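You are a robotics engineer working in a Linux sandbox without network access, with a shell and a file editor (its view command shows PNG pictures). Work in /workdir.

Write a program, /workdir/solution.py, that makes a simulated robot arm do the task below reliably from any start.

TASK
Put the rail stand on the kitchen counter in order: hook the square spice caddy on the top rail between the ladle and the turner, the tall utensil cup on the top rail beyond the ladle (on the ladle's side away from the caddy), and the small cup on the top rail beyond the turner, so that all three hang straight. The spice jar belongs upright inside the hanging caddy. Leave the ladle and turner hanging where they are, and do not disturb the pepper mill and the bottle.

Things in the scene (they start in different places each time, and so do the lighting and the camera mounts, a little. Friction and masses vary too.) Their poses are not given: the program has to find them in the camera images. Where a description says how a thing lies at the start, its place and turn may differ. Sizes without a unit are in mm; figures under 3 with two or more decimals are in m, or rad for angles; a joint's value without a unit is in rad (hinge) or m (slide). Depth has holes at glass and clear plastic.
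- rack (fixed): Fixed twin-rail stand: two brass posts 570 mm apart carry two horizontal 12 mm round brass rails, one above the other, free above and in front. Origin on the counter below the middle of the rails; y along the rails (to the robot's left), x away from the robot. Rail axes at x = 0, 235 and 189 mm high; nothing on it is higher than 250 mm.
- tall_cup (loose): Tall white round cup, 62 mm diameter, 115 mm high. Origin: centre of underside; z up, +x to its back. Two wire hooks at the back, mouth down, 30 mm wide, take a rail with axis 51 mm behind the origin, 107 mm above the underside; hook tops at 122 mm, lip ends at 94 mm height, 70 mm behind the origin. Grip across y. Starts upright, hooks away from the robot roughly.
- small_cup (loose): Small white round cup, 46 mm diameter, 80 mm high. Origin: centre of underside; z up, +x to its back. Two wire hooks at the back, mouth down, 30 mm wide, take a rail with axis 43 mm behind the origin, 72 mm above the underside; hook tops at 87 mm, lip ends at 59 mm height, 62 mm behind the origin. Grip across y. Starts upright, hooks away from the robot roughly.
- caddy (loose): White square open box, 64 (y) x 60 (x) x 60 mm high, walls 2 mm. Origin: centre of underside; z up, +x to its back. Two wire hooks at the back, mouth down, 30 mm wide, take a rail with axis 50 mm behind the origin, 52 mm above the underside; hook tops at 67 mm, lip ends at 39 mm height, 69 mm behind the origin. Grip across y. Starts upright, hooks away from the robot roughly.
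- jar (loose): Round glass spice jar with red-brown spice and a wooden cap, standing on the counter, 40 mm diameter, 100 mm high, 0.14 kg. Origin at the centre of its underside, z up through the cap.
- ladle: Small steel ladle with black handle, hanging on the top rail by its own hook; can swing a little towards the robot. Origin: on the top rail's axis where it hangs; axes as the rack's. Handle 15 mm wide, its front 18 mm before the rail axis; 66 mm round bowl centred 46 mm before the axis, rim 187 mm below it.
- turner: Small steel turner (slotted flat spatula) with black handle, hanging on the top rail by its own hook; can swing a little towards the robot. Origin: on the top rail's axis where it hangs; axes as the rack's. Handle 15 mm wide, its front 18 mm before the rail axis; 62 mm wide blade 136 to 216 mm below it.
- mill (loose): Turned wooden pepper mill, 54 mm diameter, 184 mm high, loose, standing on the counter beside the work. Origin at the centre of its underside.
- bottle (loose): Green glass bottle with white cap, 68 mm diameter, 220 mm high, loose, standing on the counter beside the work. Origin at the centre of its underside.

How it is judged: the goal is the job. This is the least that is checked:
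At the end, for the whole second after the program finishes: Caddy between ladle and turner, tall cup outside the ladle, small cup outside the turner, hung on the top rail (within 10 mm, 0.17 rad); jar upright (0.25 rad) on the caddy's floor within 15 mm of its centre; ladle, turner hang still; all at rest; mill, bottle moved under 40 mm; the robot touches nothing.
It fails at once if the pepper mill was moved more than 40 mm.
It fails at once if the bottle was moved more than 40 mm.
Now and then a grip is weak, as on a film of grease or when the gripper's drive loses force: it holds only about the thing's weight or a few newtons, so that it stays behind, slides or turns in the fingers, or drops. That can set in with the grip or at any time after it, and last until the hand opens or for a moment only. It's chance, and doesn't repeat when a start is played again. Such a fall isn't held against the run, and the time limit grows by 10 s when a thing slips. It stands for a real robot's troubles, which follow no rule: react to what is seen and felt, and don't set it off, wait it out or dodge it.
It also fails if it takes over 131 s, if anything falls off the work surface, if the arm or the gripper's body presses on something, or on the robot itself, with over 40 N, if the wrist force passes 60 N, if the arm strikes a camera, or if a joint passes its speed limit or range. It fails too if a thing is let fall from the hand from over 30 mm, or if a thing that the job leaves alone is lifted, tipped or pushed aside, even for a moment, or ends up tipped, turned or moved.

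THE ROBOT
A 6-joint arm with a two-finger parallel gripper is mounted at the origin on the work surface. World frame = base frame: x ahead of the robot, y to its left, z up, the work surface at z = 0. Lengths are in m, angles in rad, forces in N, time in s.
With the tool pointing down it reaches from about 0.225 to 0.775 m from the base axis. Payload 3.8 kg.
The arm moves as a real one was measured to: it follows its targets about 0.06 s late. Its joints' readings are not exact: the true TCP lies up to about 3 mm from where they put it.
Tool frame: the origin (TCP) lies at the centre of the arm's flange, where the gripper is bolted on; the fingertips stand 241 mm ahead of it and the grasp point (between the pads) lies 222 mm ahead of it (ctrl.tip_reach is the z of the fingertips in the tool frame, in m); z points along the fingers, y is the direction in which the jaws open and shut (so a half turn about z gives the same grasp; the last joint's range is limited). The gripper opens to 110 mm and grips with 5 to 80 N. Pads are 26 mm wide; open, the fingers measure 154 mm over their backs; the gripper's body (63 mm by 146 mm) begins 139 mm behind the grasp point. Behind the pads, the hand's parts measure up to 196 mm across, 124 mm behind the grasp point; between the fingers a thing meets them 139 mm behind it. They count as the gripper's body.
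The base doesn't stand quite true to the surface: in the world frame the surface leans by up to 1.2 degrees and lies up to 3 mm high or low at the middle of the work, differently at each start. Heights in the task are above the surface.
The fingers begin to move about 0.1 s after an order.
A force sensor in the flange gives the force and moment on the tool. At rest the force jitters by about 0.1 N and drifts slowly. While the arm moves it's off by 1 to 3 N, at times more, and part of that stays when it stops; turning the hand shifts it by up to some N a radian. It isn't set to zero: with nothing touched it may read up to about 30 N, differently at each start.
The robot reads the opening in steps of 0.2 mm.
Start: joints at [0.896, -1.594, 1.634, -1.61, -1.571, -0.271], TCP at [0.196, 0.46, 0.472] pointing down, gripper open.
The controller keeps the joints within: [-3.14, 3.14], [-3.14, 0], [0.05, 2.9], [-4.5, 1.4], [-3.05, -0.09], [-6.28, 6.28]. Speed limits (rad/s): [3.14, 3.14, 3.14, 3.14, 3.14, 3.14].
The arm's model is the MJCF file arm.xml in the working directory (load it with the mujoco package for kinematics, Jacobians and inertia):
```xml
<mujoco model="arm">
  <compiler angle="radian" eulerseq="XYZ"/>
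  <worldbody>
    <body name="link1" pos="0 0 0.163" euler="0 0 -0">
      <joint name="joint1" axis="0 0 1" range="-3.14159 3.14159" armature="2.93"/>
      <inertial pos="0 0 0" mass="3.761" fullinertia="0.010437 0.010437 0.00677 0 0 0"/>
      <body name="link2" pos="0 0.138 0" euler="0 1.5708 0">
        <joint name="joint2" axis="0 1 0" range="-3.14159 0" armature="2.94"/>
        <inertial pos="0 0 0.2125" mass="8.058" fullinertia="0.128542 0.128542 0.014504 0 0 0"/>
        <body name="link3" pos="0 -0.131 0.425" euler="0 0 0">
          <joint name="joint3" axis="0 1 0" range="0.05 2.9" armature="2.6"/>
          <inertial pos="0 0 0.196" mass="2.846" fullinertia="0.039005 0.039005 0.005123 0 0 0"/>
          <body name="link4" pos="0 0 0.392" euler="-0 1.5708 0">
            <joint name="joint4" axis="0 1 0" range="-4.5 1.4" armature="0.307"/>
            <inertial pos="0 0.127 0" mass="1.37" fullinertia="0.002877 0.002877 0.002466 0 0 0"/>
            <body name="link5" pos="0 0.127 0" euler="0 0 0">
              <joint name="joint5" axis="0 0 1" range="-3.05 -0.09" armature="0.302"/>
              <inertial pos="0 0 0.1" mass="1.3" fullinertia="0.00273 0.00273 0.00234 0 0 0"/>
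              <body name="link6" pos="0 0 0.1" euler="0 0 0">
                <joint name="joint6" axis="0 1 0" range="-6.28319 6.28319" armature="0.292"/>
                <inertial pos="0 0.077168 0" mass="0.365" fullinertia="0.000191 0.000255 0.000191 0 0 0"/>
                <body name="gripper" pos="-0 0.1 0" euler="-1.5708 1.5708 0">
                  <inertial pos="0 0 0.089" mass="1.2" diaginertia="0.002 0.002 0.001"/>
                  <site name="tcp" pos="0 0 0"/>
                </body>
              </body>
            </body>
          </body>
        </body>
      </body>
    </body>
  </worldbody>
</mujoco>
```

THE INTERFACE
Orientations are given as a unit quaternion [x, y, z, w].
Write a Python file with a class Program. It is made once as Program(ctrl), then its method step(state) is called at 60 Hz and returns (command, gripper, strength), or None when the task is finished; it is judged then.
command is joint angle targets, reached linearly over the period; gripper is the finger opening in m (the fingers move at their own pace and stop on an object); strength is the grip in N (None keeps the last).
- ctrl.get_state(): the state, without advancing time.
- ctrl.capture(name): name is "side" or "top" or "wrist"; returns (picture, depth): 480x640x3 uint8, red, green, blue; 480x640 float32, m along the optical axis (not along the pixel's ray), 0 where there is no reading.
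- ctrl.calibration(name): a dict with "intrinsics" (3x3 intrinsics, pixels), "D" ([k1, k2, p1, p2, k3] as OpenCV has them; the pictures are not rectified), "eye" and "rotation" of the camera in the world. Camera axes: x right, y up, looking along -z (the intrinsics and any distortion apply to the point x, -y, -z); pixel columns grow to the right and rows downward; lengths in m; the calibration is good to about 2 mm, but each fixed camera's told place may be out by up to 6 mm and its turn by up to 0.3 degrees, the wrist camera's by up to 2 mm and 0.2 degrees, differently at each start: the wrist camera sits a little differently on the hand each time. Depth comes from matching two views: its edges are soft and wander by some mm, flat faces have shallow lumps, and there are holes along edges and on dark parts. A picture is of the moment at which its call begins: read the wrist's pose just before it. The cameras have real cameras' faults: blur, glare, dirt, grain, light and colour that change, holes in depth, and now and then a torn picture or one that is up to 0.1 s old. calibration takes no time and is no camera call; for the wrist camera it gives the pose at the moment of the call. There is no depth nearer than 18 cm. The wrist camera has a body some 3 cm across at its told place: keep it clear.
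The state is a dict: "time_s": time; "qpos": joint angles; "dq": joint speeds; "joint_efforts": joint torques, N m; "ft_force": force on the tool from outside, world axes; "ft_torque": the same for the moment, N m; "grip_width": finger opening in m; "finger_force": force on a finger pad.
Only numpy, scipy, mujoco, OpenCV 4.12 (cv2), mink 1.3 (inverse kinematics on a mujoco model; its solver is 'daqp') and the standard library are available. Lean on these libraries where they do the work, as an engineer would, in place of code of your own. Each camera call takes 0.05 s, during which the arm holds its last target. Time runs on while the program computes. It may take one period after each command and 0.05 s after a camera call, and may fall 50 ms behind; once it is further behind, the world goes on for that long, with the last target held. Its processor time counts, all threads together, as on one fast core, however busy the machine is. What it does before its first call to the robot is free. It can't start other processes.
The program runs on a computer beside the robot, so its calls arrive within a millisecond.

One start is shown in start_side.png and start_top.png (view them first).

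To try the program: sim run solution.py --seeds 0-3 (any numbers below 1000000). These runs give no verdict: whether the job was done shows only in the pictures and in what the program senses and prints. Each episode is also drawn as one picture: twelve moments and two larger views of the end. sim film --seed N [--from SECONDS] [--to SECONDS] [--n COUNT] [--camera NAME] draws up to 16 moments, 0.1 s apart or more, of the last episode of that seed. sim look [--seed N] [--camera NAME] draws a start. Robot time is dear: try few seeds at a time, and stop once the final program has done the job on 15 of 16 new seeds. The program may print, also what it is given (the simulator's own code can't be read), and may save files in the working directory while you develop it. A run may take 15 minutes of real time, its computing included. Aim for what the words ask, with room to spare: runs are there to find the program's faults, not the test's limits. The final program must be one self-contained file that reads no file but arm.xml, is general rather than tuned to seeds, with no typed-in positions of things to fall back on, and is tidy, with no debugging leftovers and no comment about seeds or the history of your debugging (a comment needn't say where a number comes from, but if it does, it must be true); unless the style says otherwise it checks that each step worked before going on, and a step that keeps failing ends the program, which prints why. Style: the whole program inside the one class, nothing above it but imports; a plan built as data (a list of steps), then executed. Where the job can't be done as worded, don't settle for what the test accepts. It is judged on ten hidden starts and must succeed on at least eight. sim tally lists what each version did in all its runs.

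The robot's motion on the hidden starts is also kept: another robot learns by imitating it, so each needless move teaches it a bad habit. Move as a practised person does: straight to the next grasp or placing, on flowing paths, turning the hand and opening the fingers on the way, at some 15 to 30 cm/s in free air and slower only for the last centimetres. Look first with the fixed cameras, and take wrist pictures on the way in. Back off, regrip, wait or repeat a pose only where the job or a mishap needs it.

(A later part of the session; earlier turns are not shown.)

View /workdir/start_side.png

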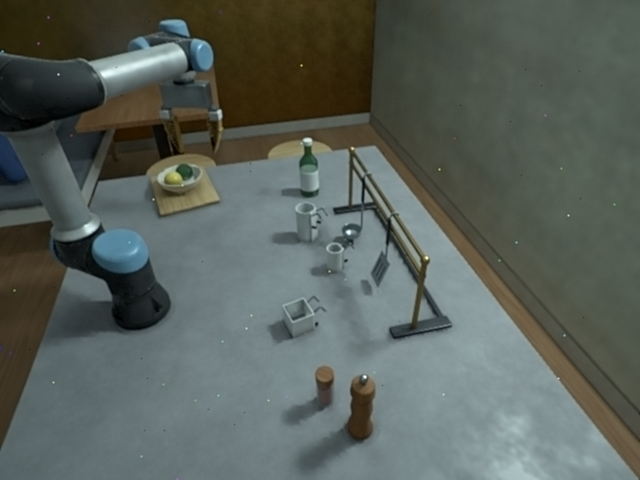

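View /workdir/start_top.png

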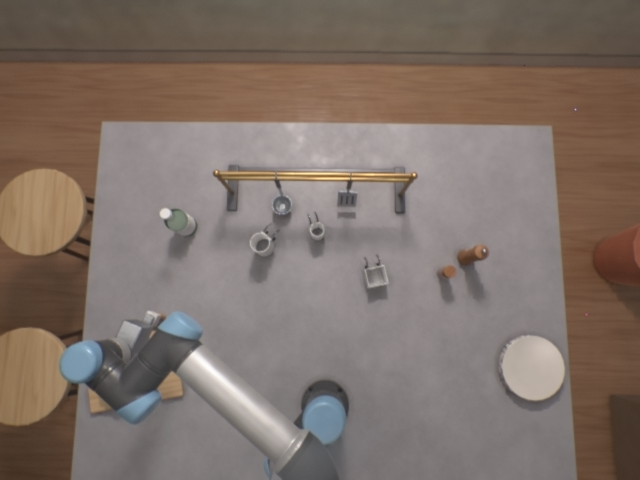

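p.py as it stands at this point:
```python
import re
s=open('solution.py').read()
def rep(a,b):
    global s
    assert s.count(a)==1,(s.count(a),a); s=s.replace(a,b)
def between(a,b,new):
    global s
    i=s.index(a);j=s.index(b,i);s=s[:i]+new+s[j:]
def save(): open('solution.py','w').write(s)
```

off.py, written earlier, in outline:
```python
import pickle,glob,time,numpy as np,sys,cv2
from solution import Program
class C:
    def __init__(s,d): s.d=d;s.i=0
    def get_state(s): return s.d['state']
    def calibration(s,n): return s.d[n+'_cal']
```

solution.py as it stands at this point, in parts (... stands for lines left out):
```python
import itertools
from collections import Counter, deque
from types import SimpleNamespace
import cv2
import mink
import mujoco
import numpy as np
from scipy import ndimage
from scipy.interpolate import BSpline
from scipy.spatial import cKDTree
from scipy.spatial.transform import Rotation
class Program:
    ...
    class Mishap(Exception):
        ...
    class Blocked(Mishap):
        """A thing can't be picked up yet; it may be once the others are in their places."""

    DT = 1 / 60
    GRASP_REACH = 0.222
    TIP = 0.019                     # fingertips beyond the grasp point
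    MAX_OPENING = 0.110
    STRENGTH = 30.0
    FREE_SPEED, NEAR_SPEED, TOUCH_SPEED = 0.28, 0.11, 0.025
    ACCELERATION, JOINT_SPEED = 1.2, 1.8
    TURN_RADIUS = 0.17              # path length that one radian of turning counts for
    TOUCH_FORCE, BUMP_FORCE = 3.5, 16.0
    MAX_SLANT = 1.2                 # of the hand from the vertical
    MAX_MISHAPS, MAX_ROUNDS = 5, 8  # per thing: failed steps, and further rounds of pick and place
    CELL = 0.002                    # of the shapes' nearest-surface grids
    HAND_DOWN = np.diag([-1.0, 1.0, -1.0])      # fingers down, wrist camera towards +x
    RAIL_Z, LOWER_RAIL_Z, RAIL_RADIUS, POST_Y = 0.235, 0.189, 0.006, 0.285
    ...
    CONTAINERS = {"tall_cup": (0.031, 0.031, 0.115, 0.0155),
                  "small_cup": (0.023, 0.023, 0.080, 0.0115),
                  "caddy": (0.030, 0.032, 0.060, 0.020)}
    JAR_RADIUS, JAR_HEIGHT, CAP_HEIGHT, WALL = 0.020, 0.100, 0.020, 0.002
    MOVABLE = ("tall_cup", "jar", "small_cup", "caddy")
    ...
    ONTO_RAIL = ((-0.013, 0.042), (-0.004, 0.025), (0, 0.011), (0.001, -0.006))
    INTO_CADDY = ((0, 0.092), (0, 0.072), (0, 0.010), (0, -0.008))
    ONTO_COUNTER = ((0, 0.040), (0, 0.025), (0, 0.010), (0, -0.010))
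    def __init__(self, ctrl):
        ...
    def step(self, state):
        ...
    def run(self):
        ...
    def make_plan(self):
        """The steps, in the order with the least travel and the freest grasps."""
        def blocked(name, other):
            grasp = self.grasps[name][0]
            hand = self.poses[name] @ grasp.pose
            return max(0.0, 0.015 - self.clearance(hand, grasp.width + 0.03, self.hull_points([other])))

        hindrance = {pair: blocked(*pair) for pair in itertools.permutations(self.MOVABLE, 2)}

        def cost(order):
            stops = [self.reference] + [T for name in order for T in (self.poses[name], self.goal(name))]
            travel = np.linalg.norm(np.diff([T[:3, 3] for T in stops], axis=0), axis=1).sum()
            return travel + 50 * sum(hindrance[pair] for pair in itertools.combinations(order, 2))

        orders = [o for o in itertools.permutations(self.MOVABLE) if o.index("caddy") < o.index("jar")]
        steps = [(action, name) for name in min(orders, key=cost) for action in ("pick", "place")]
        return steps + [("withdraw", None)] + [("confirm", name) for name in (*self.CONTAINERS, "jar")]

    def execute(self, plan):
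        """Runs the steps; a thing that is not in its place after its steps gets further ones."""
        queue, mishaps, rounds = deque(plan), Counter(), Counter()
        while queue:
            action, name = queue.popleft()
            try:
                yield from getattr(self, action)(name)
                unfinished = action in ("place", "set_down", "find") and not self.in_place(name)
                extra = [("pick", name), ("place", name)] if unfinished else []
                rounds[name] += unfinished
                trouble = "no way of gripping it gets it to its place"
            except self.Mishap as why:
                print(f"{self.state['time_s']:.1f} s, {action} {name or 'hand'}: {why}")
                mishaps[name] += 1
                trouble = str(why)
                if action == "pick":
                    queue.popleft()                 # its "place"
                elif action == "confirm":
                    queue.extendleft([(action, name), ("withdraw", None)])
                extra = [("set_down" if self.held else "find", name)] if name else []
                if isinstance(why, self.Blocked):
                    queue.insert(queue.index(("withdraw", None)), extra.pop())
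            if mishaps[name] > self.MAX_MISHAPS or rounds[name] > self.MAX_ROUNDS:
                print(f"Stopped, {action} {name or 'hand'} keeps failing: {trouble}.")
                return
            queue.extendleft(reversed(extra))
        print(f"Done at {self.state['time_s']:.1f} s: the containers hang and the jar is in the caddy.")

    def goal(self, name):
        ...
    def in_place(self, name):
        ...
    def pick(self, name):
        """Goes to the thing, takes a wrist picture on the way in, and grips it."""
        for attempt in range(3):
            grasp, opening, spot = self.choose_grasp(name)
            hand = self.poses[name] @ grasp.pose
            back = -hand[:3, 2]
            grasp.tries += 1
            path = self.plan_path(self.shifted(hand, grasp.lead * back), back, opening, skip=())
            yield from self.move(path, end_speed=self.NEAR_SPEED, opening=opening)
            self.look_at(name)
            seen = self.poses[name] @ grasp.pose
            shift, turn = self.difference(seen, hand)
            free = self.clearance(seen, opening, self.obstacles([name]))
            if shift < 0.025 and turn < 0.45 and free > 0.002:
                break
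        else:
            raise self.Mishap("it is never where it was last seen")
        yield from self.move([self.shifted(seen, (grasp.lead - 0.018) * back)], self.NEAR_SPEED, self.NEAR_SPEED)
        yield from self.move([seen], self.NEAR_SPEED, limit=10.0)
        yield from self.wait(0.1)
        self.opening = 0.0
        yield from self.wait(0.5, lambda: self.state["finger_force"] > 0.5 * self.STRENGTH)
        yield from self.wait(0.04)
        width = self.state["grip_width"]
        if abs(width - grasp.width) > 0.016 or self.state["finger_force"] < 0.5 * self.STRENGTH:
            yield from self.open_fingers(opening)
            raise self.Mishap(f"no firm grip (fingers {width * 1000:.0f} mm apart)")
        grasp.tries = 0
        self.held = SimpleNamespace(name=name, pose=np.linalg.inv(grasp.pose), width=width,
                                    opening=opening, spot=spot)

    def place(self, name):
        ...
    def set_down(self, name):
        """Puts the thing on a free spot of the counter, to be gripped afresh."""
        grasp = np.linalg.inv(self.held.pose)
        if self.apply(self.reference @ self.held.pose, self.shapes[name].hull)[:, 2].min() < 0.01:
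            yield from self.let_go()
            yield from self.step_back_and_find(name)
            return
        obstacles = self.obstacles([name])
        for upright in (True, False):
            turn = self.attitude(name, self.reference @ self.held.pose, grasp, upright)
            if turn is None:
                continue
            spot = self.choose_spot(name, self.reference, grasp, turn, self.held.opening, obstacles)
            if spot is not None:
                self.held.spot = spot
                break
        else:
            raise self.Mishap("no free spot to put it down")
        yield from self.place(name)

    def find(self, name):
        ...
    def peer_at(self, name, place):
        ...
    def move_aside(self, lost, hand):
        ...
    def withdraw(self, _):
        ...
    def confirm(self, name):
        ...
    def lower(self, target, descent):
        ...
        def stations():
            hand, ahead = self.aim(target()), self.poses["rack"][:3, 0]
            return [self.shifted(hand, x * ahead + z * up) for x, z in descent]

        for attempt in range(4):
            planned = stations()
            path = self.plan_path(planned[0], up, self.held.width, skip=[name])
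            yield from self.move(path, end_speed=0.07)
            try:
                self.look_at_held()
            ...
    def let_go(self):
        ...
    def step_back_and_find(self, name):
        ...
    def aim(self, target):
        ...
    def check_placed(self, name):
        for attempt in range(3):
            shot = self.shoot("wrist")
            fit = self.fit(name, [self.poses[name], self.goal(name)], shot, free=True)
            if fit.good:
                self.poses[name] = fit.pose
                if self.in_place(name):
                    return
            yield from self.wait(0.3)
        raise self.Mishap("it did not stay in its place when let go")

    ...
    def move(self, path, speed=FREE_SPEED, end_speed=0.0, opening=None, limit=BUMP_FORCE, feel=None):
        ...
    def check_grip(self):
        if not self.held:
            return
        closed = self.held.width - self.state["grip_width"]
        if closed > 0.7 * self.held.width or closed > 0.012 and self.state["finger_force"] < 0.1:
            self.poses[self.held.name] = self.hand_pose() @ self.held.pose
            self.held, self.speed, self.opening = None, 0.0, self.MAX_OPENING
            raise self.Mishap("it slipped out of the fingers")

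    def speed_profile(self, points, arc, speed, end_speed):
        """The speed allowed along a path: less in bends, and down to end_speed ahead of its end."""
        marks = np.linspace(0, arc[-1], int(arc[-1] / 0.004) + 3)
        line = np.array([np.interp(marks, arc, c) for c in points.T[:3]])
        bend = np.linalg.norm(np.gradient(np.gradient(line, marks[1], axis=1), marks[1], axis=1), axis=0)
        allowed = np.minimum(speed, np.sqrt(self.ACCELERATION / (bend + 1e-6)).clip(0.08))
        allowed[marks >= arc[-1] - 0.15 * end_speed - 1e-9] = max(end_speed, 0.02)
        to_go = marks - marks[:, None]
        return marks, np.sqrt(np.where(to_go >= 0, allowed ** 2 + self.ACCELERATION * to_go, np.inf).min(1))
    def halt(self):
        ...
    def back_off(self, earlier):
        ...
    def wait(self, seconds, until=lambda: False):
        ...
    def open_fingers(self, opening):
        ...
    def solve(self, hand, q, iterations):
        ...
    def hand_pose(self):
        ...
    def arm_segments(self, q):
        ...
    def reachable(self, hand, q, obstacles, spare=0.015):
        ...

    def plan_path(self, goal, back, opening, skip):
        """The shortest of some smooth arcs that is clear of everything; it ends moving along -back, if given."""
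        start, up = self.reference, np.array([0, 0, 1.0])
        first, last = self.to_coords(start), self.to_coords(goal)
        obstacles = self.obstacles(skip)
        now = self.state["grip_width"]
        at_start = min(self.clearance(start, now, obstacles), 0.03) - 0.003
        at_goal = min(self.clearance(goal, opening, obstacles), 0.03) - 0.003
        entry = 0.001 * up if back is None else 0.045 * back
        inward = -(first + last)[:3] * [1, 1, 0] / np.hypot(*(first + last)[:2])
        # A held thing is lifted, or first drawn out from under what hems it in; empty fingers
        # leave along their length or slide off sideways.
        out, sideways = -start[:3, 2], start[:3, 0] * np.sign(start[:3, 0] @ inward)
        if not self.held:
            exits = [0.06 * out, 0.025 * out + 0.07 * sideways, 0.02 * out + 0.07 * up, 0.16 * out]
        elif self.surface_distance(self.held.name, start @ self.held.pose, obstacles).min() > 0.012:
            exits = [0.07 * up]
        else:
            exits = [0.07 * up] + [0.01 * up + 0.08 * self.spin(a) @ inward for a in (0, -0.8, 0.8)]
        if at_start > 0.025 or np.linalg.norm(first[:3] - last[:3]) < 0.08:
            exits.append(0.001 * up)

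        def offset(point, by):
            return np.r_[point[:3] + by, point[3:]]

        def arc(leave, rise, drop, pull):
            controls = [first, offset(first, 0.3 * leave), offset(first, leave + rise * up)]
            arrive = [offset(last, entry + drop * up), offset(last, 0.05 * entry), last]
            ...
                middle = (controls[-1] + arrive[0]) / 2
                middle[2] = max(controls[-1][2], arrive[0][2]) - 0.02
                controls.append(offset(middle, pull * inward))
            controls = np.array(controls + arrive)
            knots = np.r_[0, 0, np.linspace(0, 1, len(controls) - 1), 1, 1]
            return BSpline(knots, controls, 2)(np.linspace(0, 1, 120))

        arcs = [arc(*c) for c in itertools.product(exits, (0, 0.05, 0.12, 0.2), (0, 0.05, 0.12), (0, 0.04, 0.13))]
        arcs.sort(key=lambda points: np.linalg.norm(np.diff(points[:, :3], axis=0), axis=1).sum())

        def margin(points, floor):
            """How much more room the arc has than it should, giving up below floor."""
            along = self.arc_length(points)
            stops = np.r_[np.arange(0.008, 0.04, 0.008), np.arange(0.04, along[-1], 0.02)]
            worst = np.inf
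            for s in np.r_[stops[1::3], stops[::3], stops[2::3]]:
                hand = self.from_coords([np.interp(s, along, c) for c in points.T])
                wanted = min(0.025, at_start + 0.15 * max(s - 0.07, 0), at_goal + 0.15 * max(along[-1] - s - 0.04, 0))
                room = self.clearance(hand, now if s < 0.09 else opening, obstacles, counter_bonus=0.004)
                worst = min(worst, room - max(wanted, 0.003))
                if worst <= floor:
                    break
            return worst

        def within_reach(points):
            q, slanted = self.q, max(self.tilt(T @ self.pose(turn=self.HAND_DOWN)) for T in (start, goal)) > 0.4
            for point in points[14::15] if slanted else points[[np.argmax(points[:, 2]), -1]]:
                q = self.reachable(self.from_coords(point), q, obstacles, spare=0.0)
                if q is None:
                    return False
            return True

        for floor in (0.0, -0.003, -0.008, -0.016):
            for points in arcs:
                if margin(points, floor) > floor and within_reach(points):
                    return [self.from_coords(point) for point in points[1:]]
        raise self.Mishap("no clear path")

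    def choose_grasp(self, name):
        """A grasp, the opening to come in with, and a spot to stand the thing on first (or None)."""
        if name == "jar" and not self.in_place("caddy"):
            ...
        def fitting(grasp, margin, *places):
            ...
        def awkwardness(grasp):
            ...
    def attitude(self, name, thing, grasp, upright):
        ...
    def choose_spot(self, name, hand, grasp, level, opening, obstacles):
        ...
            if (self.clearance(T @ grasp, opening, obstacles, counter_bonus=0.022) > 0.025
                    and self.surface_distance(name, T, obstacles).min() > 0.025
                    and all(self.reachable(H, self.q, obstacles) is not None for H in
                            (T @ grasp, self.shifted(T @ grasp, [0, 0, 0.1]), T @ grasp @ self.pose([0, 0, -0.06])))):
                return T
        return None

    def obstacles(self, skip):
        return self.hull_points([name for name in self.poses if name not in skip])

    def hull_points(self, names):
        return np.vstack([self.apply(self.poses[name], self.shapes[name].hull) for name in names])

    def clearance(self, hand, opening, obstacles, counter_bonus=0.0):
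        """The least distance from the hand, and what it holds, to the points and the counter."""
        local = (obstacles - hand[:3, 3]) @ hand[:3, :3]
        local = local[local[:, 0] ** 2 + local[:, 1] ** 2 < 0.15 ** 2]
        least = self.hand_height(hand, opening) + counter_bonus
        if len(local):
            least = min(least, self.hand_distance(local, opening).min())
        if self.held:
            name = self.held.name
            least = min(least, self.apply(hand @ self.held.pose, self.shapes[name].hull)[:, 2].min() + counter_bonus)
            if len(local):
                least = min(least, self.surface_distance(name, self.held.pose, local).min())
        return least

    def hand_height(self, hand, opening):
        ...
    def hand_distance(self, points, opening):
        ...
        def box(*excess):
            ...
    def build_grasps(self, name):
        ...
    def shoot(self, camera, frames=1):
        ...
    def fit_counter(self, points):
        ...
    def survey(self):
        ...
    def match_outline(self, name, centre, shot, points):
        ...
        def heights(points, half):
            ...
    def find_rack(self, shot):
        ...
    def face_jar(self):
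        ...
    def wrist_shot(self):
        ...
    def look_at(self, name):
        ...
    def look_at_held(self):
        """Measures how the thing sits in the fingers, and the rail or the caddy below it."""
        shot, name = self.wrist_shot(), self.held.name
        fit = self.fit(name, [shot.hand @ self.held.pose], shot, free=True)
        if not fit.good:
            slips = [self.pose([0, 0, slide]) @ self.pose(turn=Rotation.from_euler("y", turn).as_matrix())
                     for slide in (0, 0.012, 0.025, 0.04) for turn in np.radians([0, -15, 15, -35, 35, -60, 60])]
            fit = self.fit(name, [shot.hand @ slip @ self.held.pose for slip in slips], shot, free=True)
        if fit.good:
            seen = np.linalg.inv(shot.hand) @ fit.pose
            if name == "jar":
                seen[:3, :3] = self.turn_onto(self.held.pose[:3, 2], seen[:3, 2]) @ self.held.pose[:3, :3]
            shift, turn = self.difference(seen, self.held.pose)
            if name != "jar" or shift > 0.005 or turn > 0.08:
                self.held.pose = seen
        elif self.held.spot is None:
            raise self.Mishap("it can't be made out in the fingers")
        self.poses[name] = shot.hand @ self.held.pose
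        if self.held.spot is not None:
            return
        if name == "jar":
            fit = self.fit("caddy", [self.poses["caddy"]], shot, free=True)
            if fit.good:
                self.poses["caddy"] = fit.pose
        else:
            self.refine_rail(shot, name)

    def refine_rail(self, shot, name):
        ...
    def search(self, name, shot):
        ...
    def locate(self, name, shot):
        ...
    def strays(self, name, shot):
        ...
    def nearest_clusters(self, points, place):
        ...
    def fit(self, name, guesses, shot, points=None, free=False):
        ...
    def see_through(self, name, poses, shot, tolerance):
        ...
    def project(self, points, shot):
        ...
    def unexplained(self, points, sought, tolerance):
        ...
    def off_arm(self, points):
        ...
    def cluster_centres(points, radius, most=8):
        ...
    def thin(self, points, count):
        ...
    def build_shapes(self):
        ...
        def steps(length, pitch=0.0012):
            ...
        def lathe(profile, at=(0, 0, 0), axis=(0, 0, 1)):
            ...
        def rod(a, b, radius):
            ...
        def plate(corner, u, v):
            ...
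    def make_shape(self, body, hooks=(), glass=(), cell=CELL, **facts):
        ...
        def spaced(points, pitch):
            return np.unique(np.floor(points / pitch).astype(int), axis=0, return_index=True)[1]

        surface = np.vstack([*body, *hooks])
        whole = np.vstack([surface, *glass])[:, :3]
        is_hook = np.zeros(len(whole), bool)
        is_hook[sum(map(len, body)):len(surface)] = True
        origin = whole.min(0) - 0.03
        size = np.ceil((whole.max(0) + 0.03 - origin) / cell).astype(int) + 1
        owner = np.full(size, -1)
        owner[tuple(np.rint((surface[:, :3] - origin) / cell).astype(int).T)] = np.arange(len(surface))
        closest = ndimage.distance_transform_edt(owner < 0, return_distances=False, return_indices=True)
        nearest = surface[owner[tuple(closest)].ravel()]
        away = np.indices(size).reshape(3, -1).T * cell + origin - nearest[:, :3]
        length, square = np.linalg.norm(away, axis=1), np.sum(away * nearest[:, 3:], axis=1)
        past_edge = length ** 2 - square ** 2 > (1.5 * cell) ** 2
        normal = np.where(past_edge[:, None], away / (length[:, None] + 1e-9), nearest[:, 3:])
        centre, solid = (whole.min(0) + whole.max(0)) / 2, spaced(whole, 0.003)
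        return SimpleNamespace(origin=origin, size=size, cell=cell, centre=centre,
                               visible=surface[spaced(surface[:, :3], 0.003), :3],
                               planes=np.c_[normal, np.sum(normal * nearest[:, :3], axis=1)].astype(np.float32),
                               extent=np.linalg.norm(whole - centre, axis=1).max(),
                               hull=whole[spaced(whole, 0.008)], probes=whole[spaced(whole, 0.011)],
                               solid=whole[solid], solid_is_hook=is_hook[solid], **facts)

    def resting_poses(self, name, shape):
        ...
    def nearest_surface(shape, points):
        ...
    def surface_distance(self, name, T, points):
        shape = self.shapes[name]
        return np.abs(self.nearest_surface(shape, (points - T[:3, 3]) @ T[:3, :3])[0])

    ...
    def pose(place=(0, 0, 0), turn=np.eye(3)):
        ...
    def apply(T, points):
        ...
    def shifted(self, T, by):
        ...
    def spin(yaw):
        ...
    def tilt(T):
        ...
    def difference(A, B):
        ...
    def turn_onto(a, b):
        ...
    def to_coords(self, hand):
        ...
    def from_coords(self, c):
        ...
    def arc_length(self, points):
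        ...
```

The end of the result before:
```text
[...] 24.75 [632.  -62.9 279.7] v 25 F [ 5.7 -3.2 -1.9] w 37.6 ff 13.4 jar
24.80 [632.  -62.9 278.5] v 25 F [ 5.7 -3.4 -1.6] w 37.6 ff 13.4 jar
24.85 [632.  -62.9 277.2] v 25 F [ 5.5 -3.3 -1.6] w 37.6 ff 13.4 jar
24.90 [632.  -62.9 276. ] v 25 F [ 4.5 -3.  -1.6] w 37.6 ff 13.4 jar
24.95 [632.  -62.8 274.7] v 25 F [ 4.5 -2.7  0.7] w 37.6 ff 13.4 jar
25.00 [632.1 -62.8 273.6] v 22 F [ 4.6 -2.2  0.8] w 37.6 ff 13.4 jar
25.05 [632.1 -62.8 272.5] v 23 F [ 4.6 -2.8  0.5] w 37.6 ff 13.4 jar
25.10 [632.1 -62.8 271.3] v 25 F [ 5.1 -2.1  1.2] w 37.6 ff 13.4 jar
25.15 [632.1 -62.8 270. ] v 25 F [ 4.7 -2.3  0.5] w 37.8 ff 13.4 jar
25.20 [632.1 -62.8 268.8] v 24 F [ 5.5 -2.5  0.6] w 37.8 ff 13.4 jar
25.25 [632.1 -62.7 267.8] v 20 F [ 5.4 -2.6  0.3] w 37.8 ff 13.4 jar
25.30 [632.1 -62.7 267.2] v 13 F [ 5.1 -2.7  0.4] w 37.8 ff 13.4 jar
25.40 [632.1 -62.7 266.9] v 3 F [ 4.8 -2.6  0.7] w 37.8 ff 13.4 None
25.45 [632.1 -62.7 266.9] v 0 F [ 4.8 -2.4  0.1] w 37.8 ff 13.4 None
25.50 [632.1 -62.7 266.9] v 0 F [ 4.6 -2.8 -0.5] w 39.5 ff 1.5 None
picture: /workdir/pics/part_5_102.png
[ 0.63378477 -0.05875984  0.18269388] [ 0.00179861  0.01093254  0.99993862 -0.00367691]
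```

```bash
cd /workdir; rm d/r_*; cat > p1.py <<'E'
from p import *
rep("solid=whole[solid], solid_is_hook=is_hook[solid], **facts)","solid=whole[solid], solid_is_hook=is_hook[solid],\n                               with_glass=self.make_shape([*body, *glass]) if glass else None, **facts)")
rep('''        shape = self.shapes[name]
        return np.abs(self.nearest_surface(''','''        shape = self.shapes[name].with_glass or self.shapes[name]
        return np.abs(self.nearest_surface(''')
rep('''            if fit.good:
                self.poses["caddy"] = fit.pose
''','''            if fit.good:
                self.poses["caddy"] = fit.pose
            elif self.see_through("caddy", self.poses["caddy"][None], shot, 0.03)[0] > 0.25:
                self.poses["caddy"][2, 3] = 0.0     # fallen, to be looked for below its place
            if not self.in_place("caddy"):
                raise self.Mishap("the caddy no longer hangs in its place")
''')
rep('''                    queue.insert(queue.index(("withdraw", None)), extra.pop())
''','''                    if name == "jar" and not self.in_place("caddy") and ("find", "caddy") not in queue:
                        extra.insert(0, ("find", "caddy"))
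                    queue.insert(queue.index(("withdraw", None)), extra.pop())
''')
rep('''            raise self.Mishap("it slipped out of the fingers")
''','''            raise self.Mishap("it slipped out of the fingers")
        # A grip that fades as the lift begins is renewed; later on, carrying on is the shorter way.
        self.held.weak_for = self.held.weak_for + 1 if self.state["finger_force"] < self.FIRM_GRIP else 0
        if self.held.weak_for == 3 and self.just_lifted():
            self.speed = 0.0
            raise self.Mishap("the grip went weak")

    def just_lifted(self):
        lift = self.hand_pose()[:3, 3] - self.held.taken_at[:3, 3]
        return self.held.lifting and np.hypot(*lift[:2]) < 0.015 and lift[2] < 0.06
''')
rep("opening=opening, spot=spot)","opening=opening, spot=spot, taken_at=seen, lifting=True, weak_for=0)")
between("        grasp = np.linalg.inv(self.held.pose)\n        if self.apply","        obstacles = self.obstacles([name])\n        for upright",'''        if self.just_lifted():
            self.held.lifting = False
            yield from self.move([self.held.taken_at], self.NEAR_SPEED, feel=8.0)
            yield from self.wait(0.2)
            yield from self.let_go()
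            yield from self.step_back_and_find(name)
            return
        grasp = np.linalg.inv(self.held.pose)
''')
rep('''"""Puts the thing on a free spot of the counter, to be gripped afresh."""''','''"""Puts the thing back if it was only just lifted, else on a free spot, to be gripped afresh."""''')
rep("            yield from self.move(path, end_speed=0.07)\n","            yield from self.move(path, end_speed=0.07)\n            self.held.lifting = False\n")
rep("    STRENGTH = 30.0\n","    STRENGTH, FIRM_GRIP = 30.0, 21.0\n")
rep('''self.state["finger_force"] > 0.5 * self.STRENGTH''','''self.state["finger_force"] > self.FIRM_GRIP''')
rep('''self.state["finger_force"] < 0.5 * self.STRENGTH''','''self.state["finger_force"] < self.FIRM_GRIP''')
rep("(0, 0.05, 0.12, 0.2), (0, 0.05, 0.12), (0, 0.04, 0.13))]","*ways)]")
rep("        arcs = [arc(*c)","        ways = (0, 0.05, 0.12, 0.2), (0, 0.025, 0.06, 0.12), (0, 0.04, 0.13)\n        arcs = [arc(*c)")
rep('''                worst = min(worst, room - max''','''                if self.held and 0.1 < s < along[-1] - 0.05:        # it may slide down in the fingers
                    room = min(room, self.clearance(self.shifted(hand, -0.018 * up), opening, obstacles) + 0.005)
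                worst = min(worst, room - max''')
save()
E
python p1.py; cat > offc.py <<'E'
# independent check: true point-to-point distance of the carried thing to everything, along planned carries
from off import *
from types import SimpleNamespace as NS
from scipy.spatial import cKDTree
D=[pickle.load(open(f,'rb')) for f in sorted(glob.glob('d/s_*.pkl'))];P=Program(C(D[0]));q0=P.q.copy()
for d in D:
  P.ctrl=C(d);P.state=dict(d['state']);P.q=q0;P.held=None;P.survey();out=[]
  for a,n in P.make_plan():
    if a!='pick': continue
    t=time.process_time();g,o,spot=P.choose_grasp(n);h=P.poses[n]@g.pose;P.plan_path(P.shifted(h,-g.lead*h[:3,2]),-h[:3,2],o,());t1=time.process_time()-t
    P.reference=h;P.q=P.solve(h,P.q,50)[0];P.held=NS(name=n,pose=np.linalg.inv(g.pose));P.state['grip_width']=g.width
    x,z=(P.INTO_CADDY if n=='jar' else P.ONTO_RAIL)[0];G=P.goal(n)@g.pose;t=time.process_time()
    path=P.plan_path(P.shifted(G,[x,0,z]),np.array([0,0,1.]),g.width,[n]);t=time.process_time()-t
    K=cKDTree(np.vstack([P.apply(T,P.shapes[k].solid) for k,T in P.poses.items() if k!=n]))
    m=[min(K.query(P.apply(P.shifted(T,[0,0,-sag])@P.held.pose,P.shapes[n].hull))[0].min() for T in path[40:100:2]) for sag in (0,.025)]
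    L=np.linalg.norm(np.diff([T[:3,3] for T in path],axis=0),axis=1).sum()
    out.append('%s %.0f/%.0f top+%.0f L%.2f t%.0f,%.0f'%(n[:3],m[0]*1e3,m[1]*1e3,1e3*(max(T[2,3] for T in path)-G[2,3]-z),L/np.linalg.norm(path[0][:3,3]-path[-1][:3,3]),t1*1e3,t*1e3))
    P.held=None;P.reference=G;P.q=P.solve(G,P.q,50)[0];P.poses[n]=P.goal(n);P.state['grip_width']=o
  print(' | '.join(out))
E
export OMP_NUM_THREADS=1 OPENBLAS_NUM_THREADS=1; python offc.py; python offr.py | grep -v "^(" | grep -v "grasp no grasp.*near [12]\?[0-9] "
```

```text
cad 17/16 top+27 L1.16 t33,20 | tal 19/16 top+38 L1.29 t30,25 | jar 43/22 top+29 L1.27 t31,32 | sma 19/18 top+38 L1.48 t31,41
tal 18/11 top+28 L1.20 t38,18 | cad 11/11 top+38 L1.38 t32,26 | sma 18/14 top+28 L1.22 t30,16 | jar 40/16 top+27 L1.12 t30,20
tal 19/17 top+38 L1.15 t34,29 | cad 18/16 top+38 L1.47 t30,36 | jar 40/19 top+29 L1.27 t32,26 | sma 24/17 top+62 L1.22 t30,43
cad 18/11 top+38 L1.25 t34,37 | tal 19/17 top+38 L1.34 t30,22 | sma 19/18 top+38 L1.18 t27,24 | jar 36/17 top+43 L1.22 t30,32
tal 19/17 top+38 L1.22 t34,30 | sma 19/17 top+45 L1.15 t36,45 | cad 17/13 top+27 L1.24 t29,16 | jar 38/18 top+29 L1.27 t31,22
sma 18/14 top+28 L1.25 t44,18 | cad 17/16 top+27 L1.14 t31,19 | tal 18/11 top+28 L1.26 t29,17 | jar 40/17 top+27 L1.12 t33,23
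sma 18/14 top+28 L1.23 t35,19 | tal 18/11 top+28 L1.19 t29,18 | cad 17/16 top+27 L1.21 t30,18 | jar 41/20 top+27 L1.12 t32,21
tal 18/11 top+28 L1.19 t33,17 | cad 17/16 top+27 L1.22 t35,18 | jar 32/15 top+43 L1.23 t35,31 | sma 18/14 top+29 L1.30 t44,20
5.027119398117065 {'tall_cup': (3318, 30), 'jar': (7776, 39), 'small_cup': (2760, 26), 'caddy': (866, 6)}
caddy (0, -1, 0) 3 carry loop [-0.106  -0.0633] [ 0.8525 -0.5227] near 16 0.0
[0.3115 0.7429 2.022 ]
```

```bash
cd /workdir; sim run solution.py --seeds 200-207 | grep -v printed
```

```text
seed 200: ran (26.41 s, 0.33 s of it while the program computed)
  peaks (forces smoothed over 0.04 s; joint_speed as a share of its limit): {'wrist_N': 7.1, 'joint_speed': 0.38}
    Done at 25.1 s: the containers hang and the jar is in the caddy.
seed 201: ran (28.97 s, 0.31 s of it while the program computed)
  peaks (forces smoothed over 0.04 s; joint_speed as a share of its limit): {'wrist_N': 8.46, 'joint_speed': 0.42}
    Done at 27.6 s: the containers hang and the jar is in the caddy.
seed 202: ran (28.85 s, 0.27 s of it while the program computed)
  peaks (forces smoothed over 0.04 s; joint_speed as a share of its limit): {'wrist_N': 8.85, 'joint_speed': 0.54}
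    Done at 27.5 s: the containers hang and the jar is in the caddy.
seed 203: ran (31.82 s, 0.52 s of it while the program computed)
  peaks (forces smoothed over 0.04 s; joint_speed as a share of its limit): {'wrist_N': 7.25, 'joint_speed': 0.34}
    17.5 s, place tall_cup: it slipped out of the fingers
    Done at 30.5 s: the containers hang and the jar is in the caddy.
seed 204: ran (62.12 s, 2.28 s of it while the program computed)
  peaks (forces smoothed over 0.04 s; joint_speed as a share of its limit): {'wrist_N': 12.85, 'joint_speed': 0.57}
    25.3 s, confirm caddy: it has left its place
    44.5 s, confirm jar: it has left its place
    Done at 60.8 s: the containers hang and the jar is in the caddy.
seed 205: ran (33.48 s, 0.83 s of it while the program computed)
  peaks (forces smoothed over 0.04 s; joint_speed as a share of its limit): {'wrist_N': 8.16, 'joint_speed': 0.29}
    16.3 s, place tall_cup: the grip went weak
    Done at 32.1 s: the containers hang and the jar is in the caddy.
seed 206: ran (26.92 s, 0.23 s of it while the program computed)
  peaks (forces smoothed over 0.04 s; joint_speed as a share of its limit): {'wrist_N': 6.94, 'joint_speed': 0.5}
    Done at 25.6 s: the containers hang and the jar is in the caddy.
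seed 207: ran (27.73 s, 0.25 s of it while the program computed)
  peaks (forces smoothed over 0.04 s; joint_speed as a share of its limit): {'wrist_N': 7.5, 'joint_speed': 0.37}
    Done at 26.4 s: the containers hang and the jar is in the caddy.
seed 200 drawn, picture: /workdir/pics/film_35_200.png
seed 201 drawn, picture: /workdir/pics/film_35_201.png
seed 202 drawn, picture: /workdir/pics/film_35_202.png
seed 203 drawn, picture: /workdir/pics/film_35_203.png
seed 204 drawn, picture: /workdir/pics/film_35_204.png
seed 205 drawn, picture: /workdir/pics/film_35_205.png
seed 206 drawn, picture: /workdir/pics/film_35_206.png
seed 207 drawn, picture: /workdir/pics/film_35_207.png
8 run
```

View /workdir/pics/film_35_204.png

```bash
cd /workdir; sim film --seed 204 --from 16 --to 26 --n 16 --camera wrist;  sim film --seed 204 --from 14 --to 29 --n 16 --camera side
```

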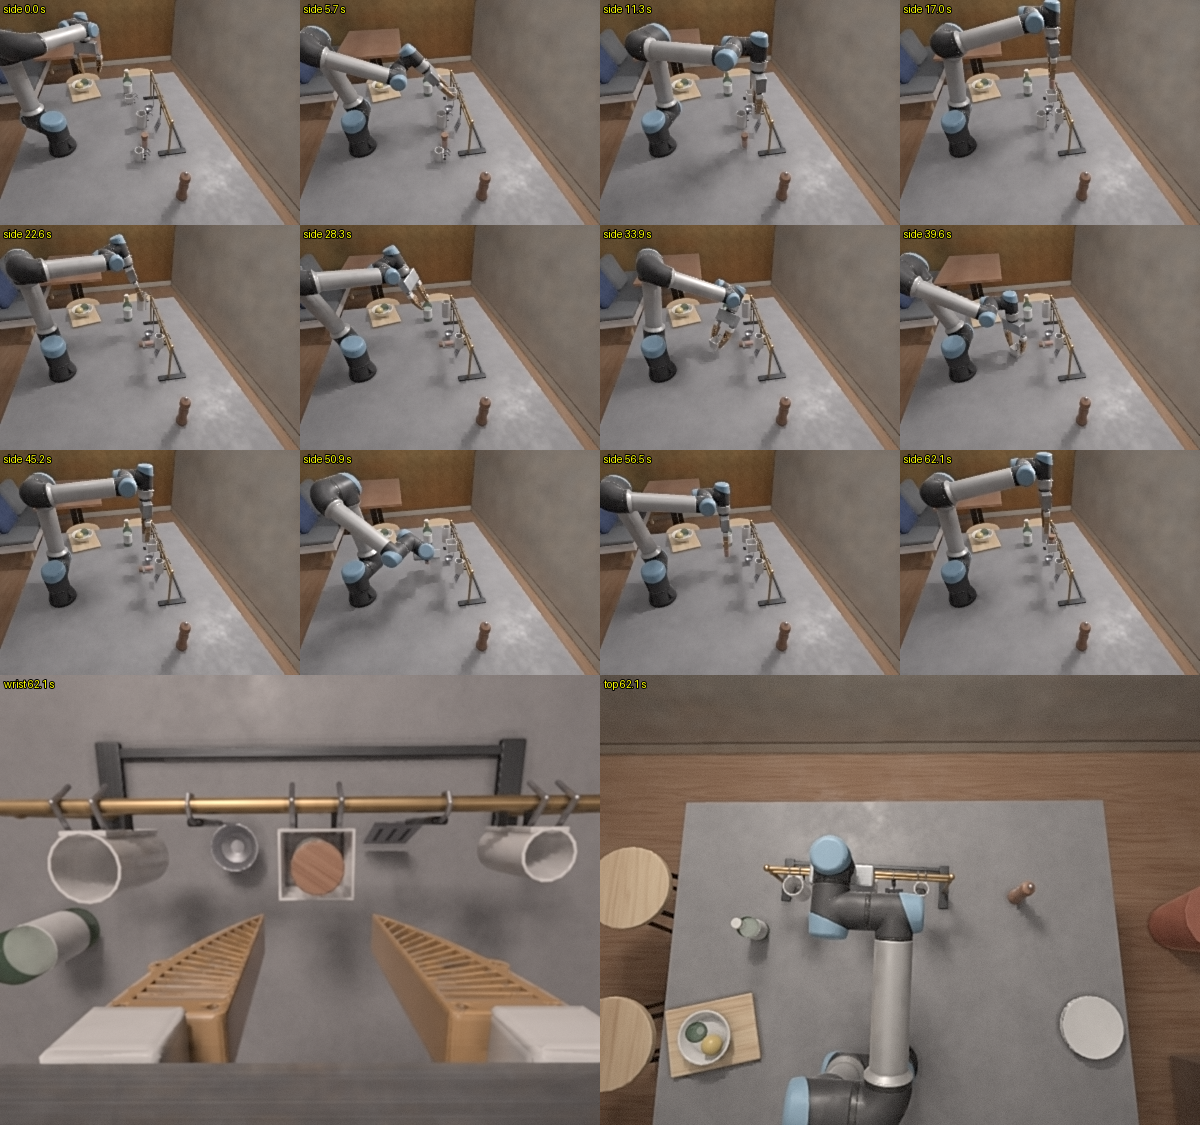

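```text
picture: /workdir/pics/part_6_204.png
picture: /workdir/pics/part_7_204.png
```

```bash
cd /workdir; sim film --seed 204 --from 18.6 --to 21.6 --n 16 --camera side
```

View /workdir/pics/part_6_204.png

View /workdir/pics/part_8_204.png

```text
picture: /workdir/pics/part_8_204.png
```

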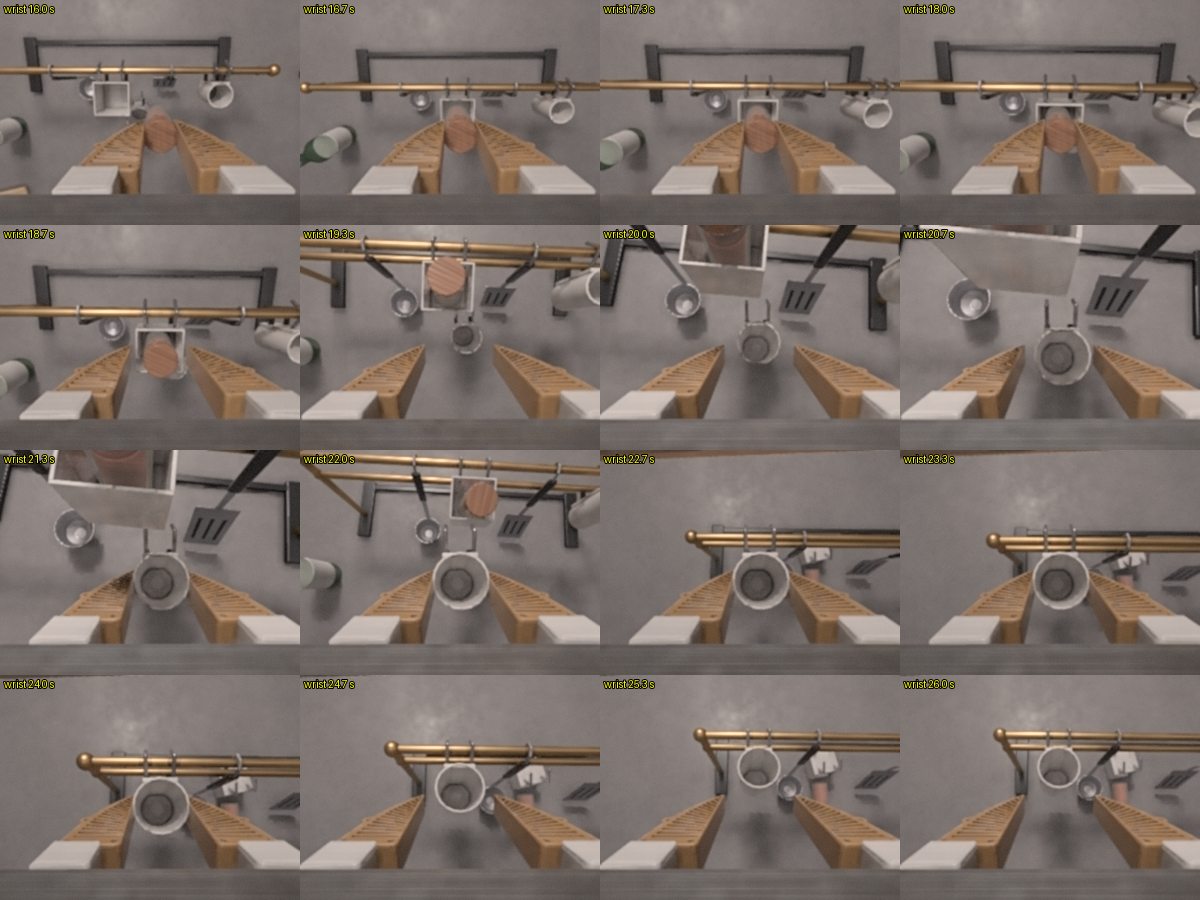

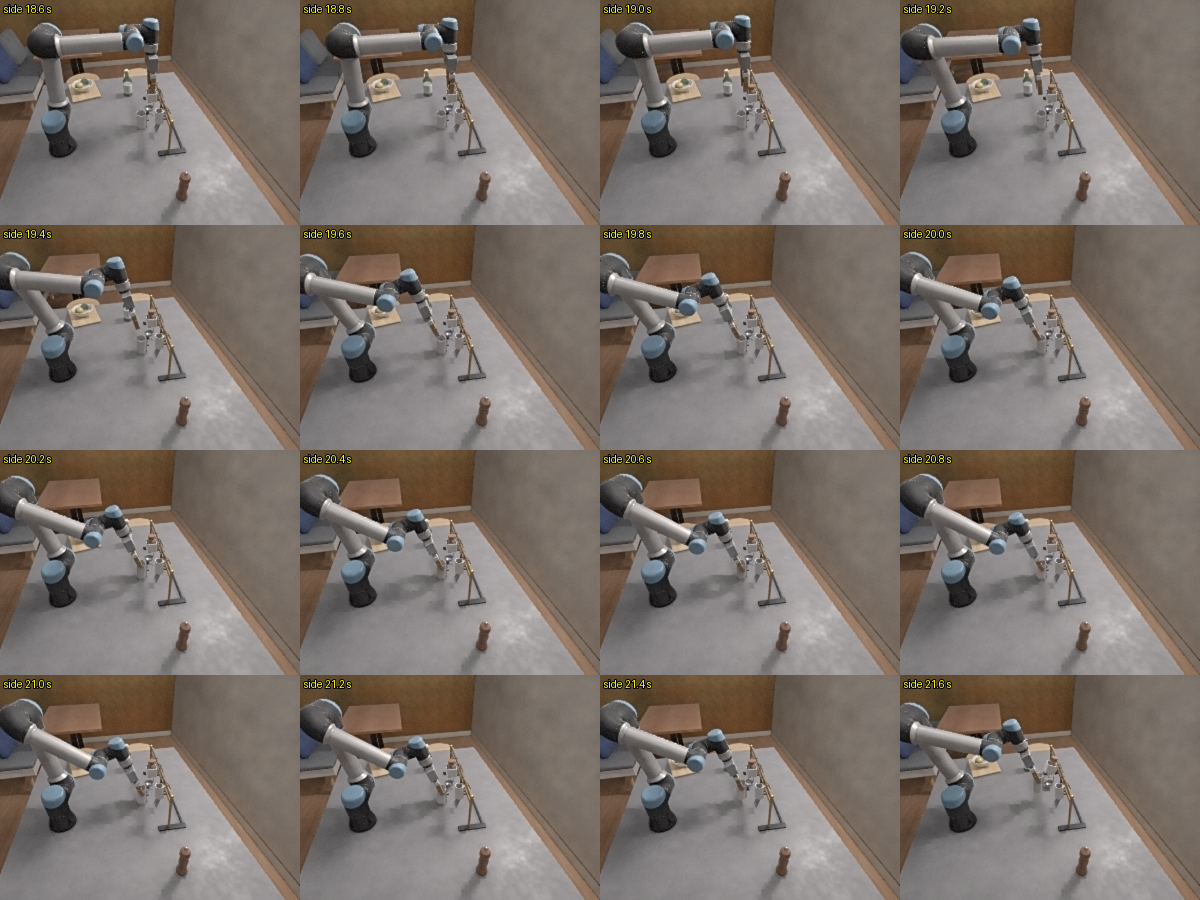

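```bash
cd /workdir; cat > p1.py <<'E'
from p import *
between("        at_start = min(self.clearance(start","        entry = ",'''        at_start = min(self.clearance(start, now, obstacles, counter_bonus=1.0), 0.03) - 0.003
        at_goal = min(self.clearance(goal, opening, obstacles, counter_bonus=1.0), 0.03) - 0.003
''')
between("        elif self.surface_distance(self.held.name, start","        def offset(",'''        else:
            exits = [0.07 * up, 0.07 * up + 0.04 * inward, 0.06 * up + 0.09 * inward]
            if at_start < 0.012:
                exits += [0.01 * up + 0.08 * self.spin(a) @ inward for a in (0, -0.8, 0.8)]
        aloft = not self.held or not self.held.lifting
        if aloft and (at_start > 0.025 and first[2] > 0.12 or np.linalg.norm(first[:3] - last[:3]) < 0.08):
            exits.append(0.001 * up)

''')
between("        def margin(points, floor)","        def within_reach",'''        def clear(points, margin):
            """Whether the arc keeps the margin; near its ends, the room that there is at them will do."""
            along = self.arc_length(points)
            stops = np.r_[np.arange(0.008, 0.04, 0.008), np.arange(0.04, along[-1], 0.018)]
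            for s in np.r_[stops[2::4], stops[::4], stops[1::2]]:
                hand, left = self.from_coords([np.interp(s, along, c) for c in points.T]), along[-1] - s
                wanted = min(margin, at_start + 0.15 * max(s - 0.07, 0), at_goal + 0.15 * max(left - 0.04, 0))
                wanted = max(wanted, 0.003 if self.held else min(at_start, 0.002))
                bonus = 0.003 + max(wanted, 0) * max(1 - min(s, left) / 0.1, 0)
                if self.clearance(hand, now if s < 0.09 else opening, obstacles, bonus) < wanted:
                    return False
                if self.held and s > 0.1 and left > 0.05:       # it may slide down in the fingers
                    if self.clearance(self.shifted(hand, -0.7 * margin * up), opening, obstacles, 1.0) < 0.8 * wanted:
                        return False
            return True

''')
rep('''        for floor in (0.0, -0.003, -0.008, -0.016):
            for points in arcs:
                if margin(points, floor) > floor and within_reach(points):''','''        for margin in (0.022, 0.014, 0.008):
            for points in arcs:
                if clear(points, margin) and within_reach(points):''')
between("        def blocked(name, other)","        def cost(order)",'''        def crowding(name, other, pose):
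            """How much the other thing, at that pose, is in the way of gripping and lifting this one."""
            grasp, points = self.grasps[name][0], self.apply(pose, self.shapes[other].hull)
            lifted = [self.shifted(self.poses[name], [0, 0, z]) for z in (0, 0.05, 0.1)]
            room = [min(self.clearance(T @ grasp.pose, grasp.width + 0.03, points, counter_bonus=1.0),
                        self.surface_distance(name, T, points).min()) for T in lifted]
            return np.clip(0.015 - min(room), 0, 0.02)

        hindrance = {(early, late): crowding(early, late, self.poses[late]) + crowding(late, early, self.goal(early))
                     for early, late in itertools.permutations(self.MOVABLE, 2)}

''')
rep("travel + 50 * sum","travel + 30 * sum")
between("    def obstacles(self","    def clearance(",'''    def obstacles(self, skip):
        return np.vstack([self.apply(T, self.shapes[name].hull) for name, T in self.poses.items() if name not in skip])

''')
save()
E
python p1.py; sed -i 's/pose=np.linalg.inv(g.pose))/pose=np.linalg.inv(g.pose),lifting=True)/' offr.py; cat > offc.py <<'E'
# synthetic layouts; independent point-to-point check of held thing and dense check of the hand along whole paths
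from off import *
from types import SimpleNamespace as NS
from scipy.spatial import cKDTree
D=[pickle.load(open(f,'rb')) for f in sorted(glob.glob('d/s_*.pkl'))];P=Program(C(D[0]));q0=P.q.copy();rng=np.random.default_rng(int(sys.argv[1]));S=[];up=np.array([0,0,1.])
def allp(skip,key='solid'): return np.vstack([P.apply(T,getattr(P.shapes[k],key)) for k,T in P.poses.items() if k not in skip])
for d in D:
 P.ctrl=C(d);P.state=dict(d['state']);P.q=q0;P.held=None;P.survey();base=dict(P.poses)
 for rep in range(5):
  P.poses={k:v for k,v in base.items() if k not in P.MOVABLE};P.reference=P.home;P.q=q0;P.held=None;P.state['grip_width']=.11
  for n in P.MOVABLE:
    while 1:
      T=P.pose([min(rng.uniform(.34,.62),.57),rng.uniform(-.39,.39),0],P.spin(rng.uniform(-1.05,1.05)))
      if cKDTree(allp([],'hull')).query(P.apply(T,P.shapes[n].hull))[0].min()>.028 and P.apply(np.linalg.inv(base['rack']),T[:3,3])[0]<-.105: break
    P.poses[n]=T
  P.face_jar()
  for a,n in P.make_plan():
    if a!='pick': continue
    try:
      st='g';t=time.process_time();g,o,spot=P.choose_grasp(n);h=P.poses[n]@g.pose;st='in';path=P.plan_path(P.shifted(h,-g.lead*h[:3,2]),-h[:3,2],o,());t1=time.process_time()-t
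      O=allp([]);e=min(P.hand_distance(P.apply(np.linalg.inv(T),O),P.state['grip_width'] if np.linalg.norm(T[:3,3]-P.reference[:3,3])<.08 else o).min() for T in path[::3])
      P.reference=h;P.q=P.solve(h,P.q,50)[0];P.held=NS(name=n,pose=np.linalg.inv(g.pose),lifting=True);P.state['grip_width']=g.width
      if spot is not None: print('restage',n,P.poses[n][:2,3]);raise StopIteration
      x,z=(P.INTO_CADDY if n=='jar' else P.ONTO_RAIL)[0];G=P.goal(n)@g.pose;t=time.process_time();st='carry'
      path=P.plan_path(P.shifted(G,[x,0,z]),up,g.width,[n]);t=time.process_time()-t
      O=allp([n]);K=cKDTree(O)
      m=min(K.query(P.apply(T@P.held.pose,P.shapes[n].solid[::2]),distance_upper_bound=.04)[0].min() for T in path[::2]);hh=min(P.hand_distance(P.apply(np.linalg.inv(T),O),g.width).min() for T in path[::3])
      L=np.linalg.norm(np.diff([T[:3,3] for T in path],axis=0),axis=1).sum()/np.linalg.norm(path[0][:3,3]-path[-1][:3,3])
      S.append([e*1e3,m*1e3,hh*1e3,L,t1*1e3,t*1e3,g.slant])
      if min(e,m,hh)<.006: print(n,np.array(S[-1]).round(1))
    except StopIteration: pass
    except P.Mishap as x: print('FAIL',n,st,x,P.apply(np.linalg.inv(base['rack']),P.poses[n][:3,3]))
    G=P.goal(n)@P.grasps[n][0].pose if st!='carry' else G
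    P.held=None;P.reference=G;P.q=P.solve(G,P.q,50)[0];P.poses[n]=P.goal(n);P.state['grip_width']=o
print('empty held hand L t_pick t_carry slant');print(np.percentile(S,[0,5,50,90,100],axis=0).round(2))
E
export OMP_NUM_THREADS=1 OPENBLAS_NUM_THREADS=1; (python offc.py 1 >d/o1 2>&1 & python offc.py 2 >d/o2 2>&1 & python offr.py >d/o3 2>&1; wait); cat d/o1 d/o2; grep -v "^(" d/o3| grep -v "grasp no grasp.*near [12]\?[0-9] "
```

```text
empty held hand L t_pick t_carry slant
[[  7.    12.95   8.36   1.11  26.35  21.71   0.  ]
 [ 11.05  12.95  20.41   1.14  28.73  23.69   0.  ]
 [ 15.    13.31  37.65   1.22  33.33  30.58   0.  ]
 [ 30.17  33.62  81.5    1.3   37.92  45.81   0.  ]
 [ 30.21  37.14 100.15   1.44  64.78 140.36   0.52]]
empty held hand L t_pick t_carry slant
[[  7.    12.95  12.17   1.12  26.15  21.79   0.  ]
 [ 11.05  12.95  18.49   1.13  27.36  23.23   0.  ]
 [ 15.    13.31  40.84   1.21  33.49  29.98   0.  ]
 [ 30.17  33.99  72.7    1.33  37.42  49.62   0.  ]
 [ 30.17  37.14 101.66   1.41  42.16 112.46   0.35]]
5.79822039604187 {'tall_cup': (3318, 30), 'jar': (7776, 39), 'small_cup': (2760, 26), 'caddy': (866, 6)}
tall_cup (1, 0, 0) 0 carry no clear path [-0.105   0.0247] [ 0.9708 -0.24  ] near 12 0.0
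jar (0, 1e-06, -1) 0 carry no clear path [-0.0747 -0.0169] [0. 0.] near 8 0.87
caddy (0, -1, 0) 3 carry loop [-0.106  -0.0633] [ 0.8525 -0.5227] near 16 0.0
tall_cup (-0.23, 1, 0) 1 in no clear path [-0.1922  0.1684] [-0.3451  0.9386] near 11 0.9
small_cup (-0.2, 1, 0) 0 carry no clear path [-0.1061  0.0449] [ 0.9636 -0.2672] near 7 0.19
caddy (0.15, 1e-06, -1) 0 carry no clear path [-0.1347 -0.082 ] [-0.1462  0.0253] near 24 0.88
small_cup (-0.2, 1, 0) 0 carry no clear path [-0.1753  0.1501] [ 0.4574 -0.8892] near 13 0.06
caddy (-1, 0, 0.65) 0 carry no clear path [-0.1434  0.2849] [0.0304 0.8379] near 12 0.3
[0.28   0.7029 2.246 ]
```

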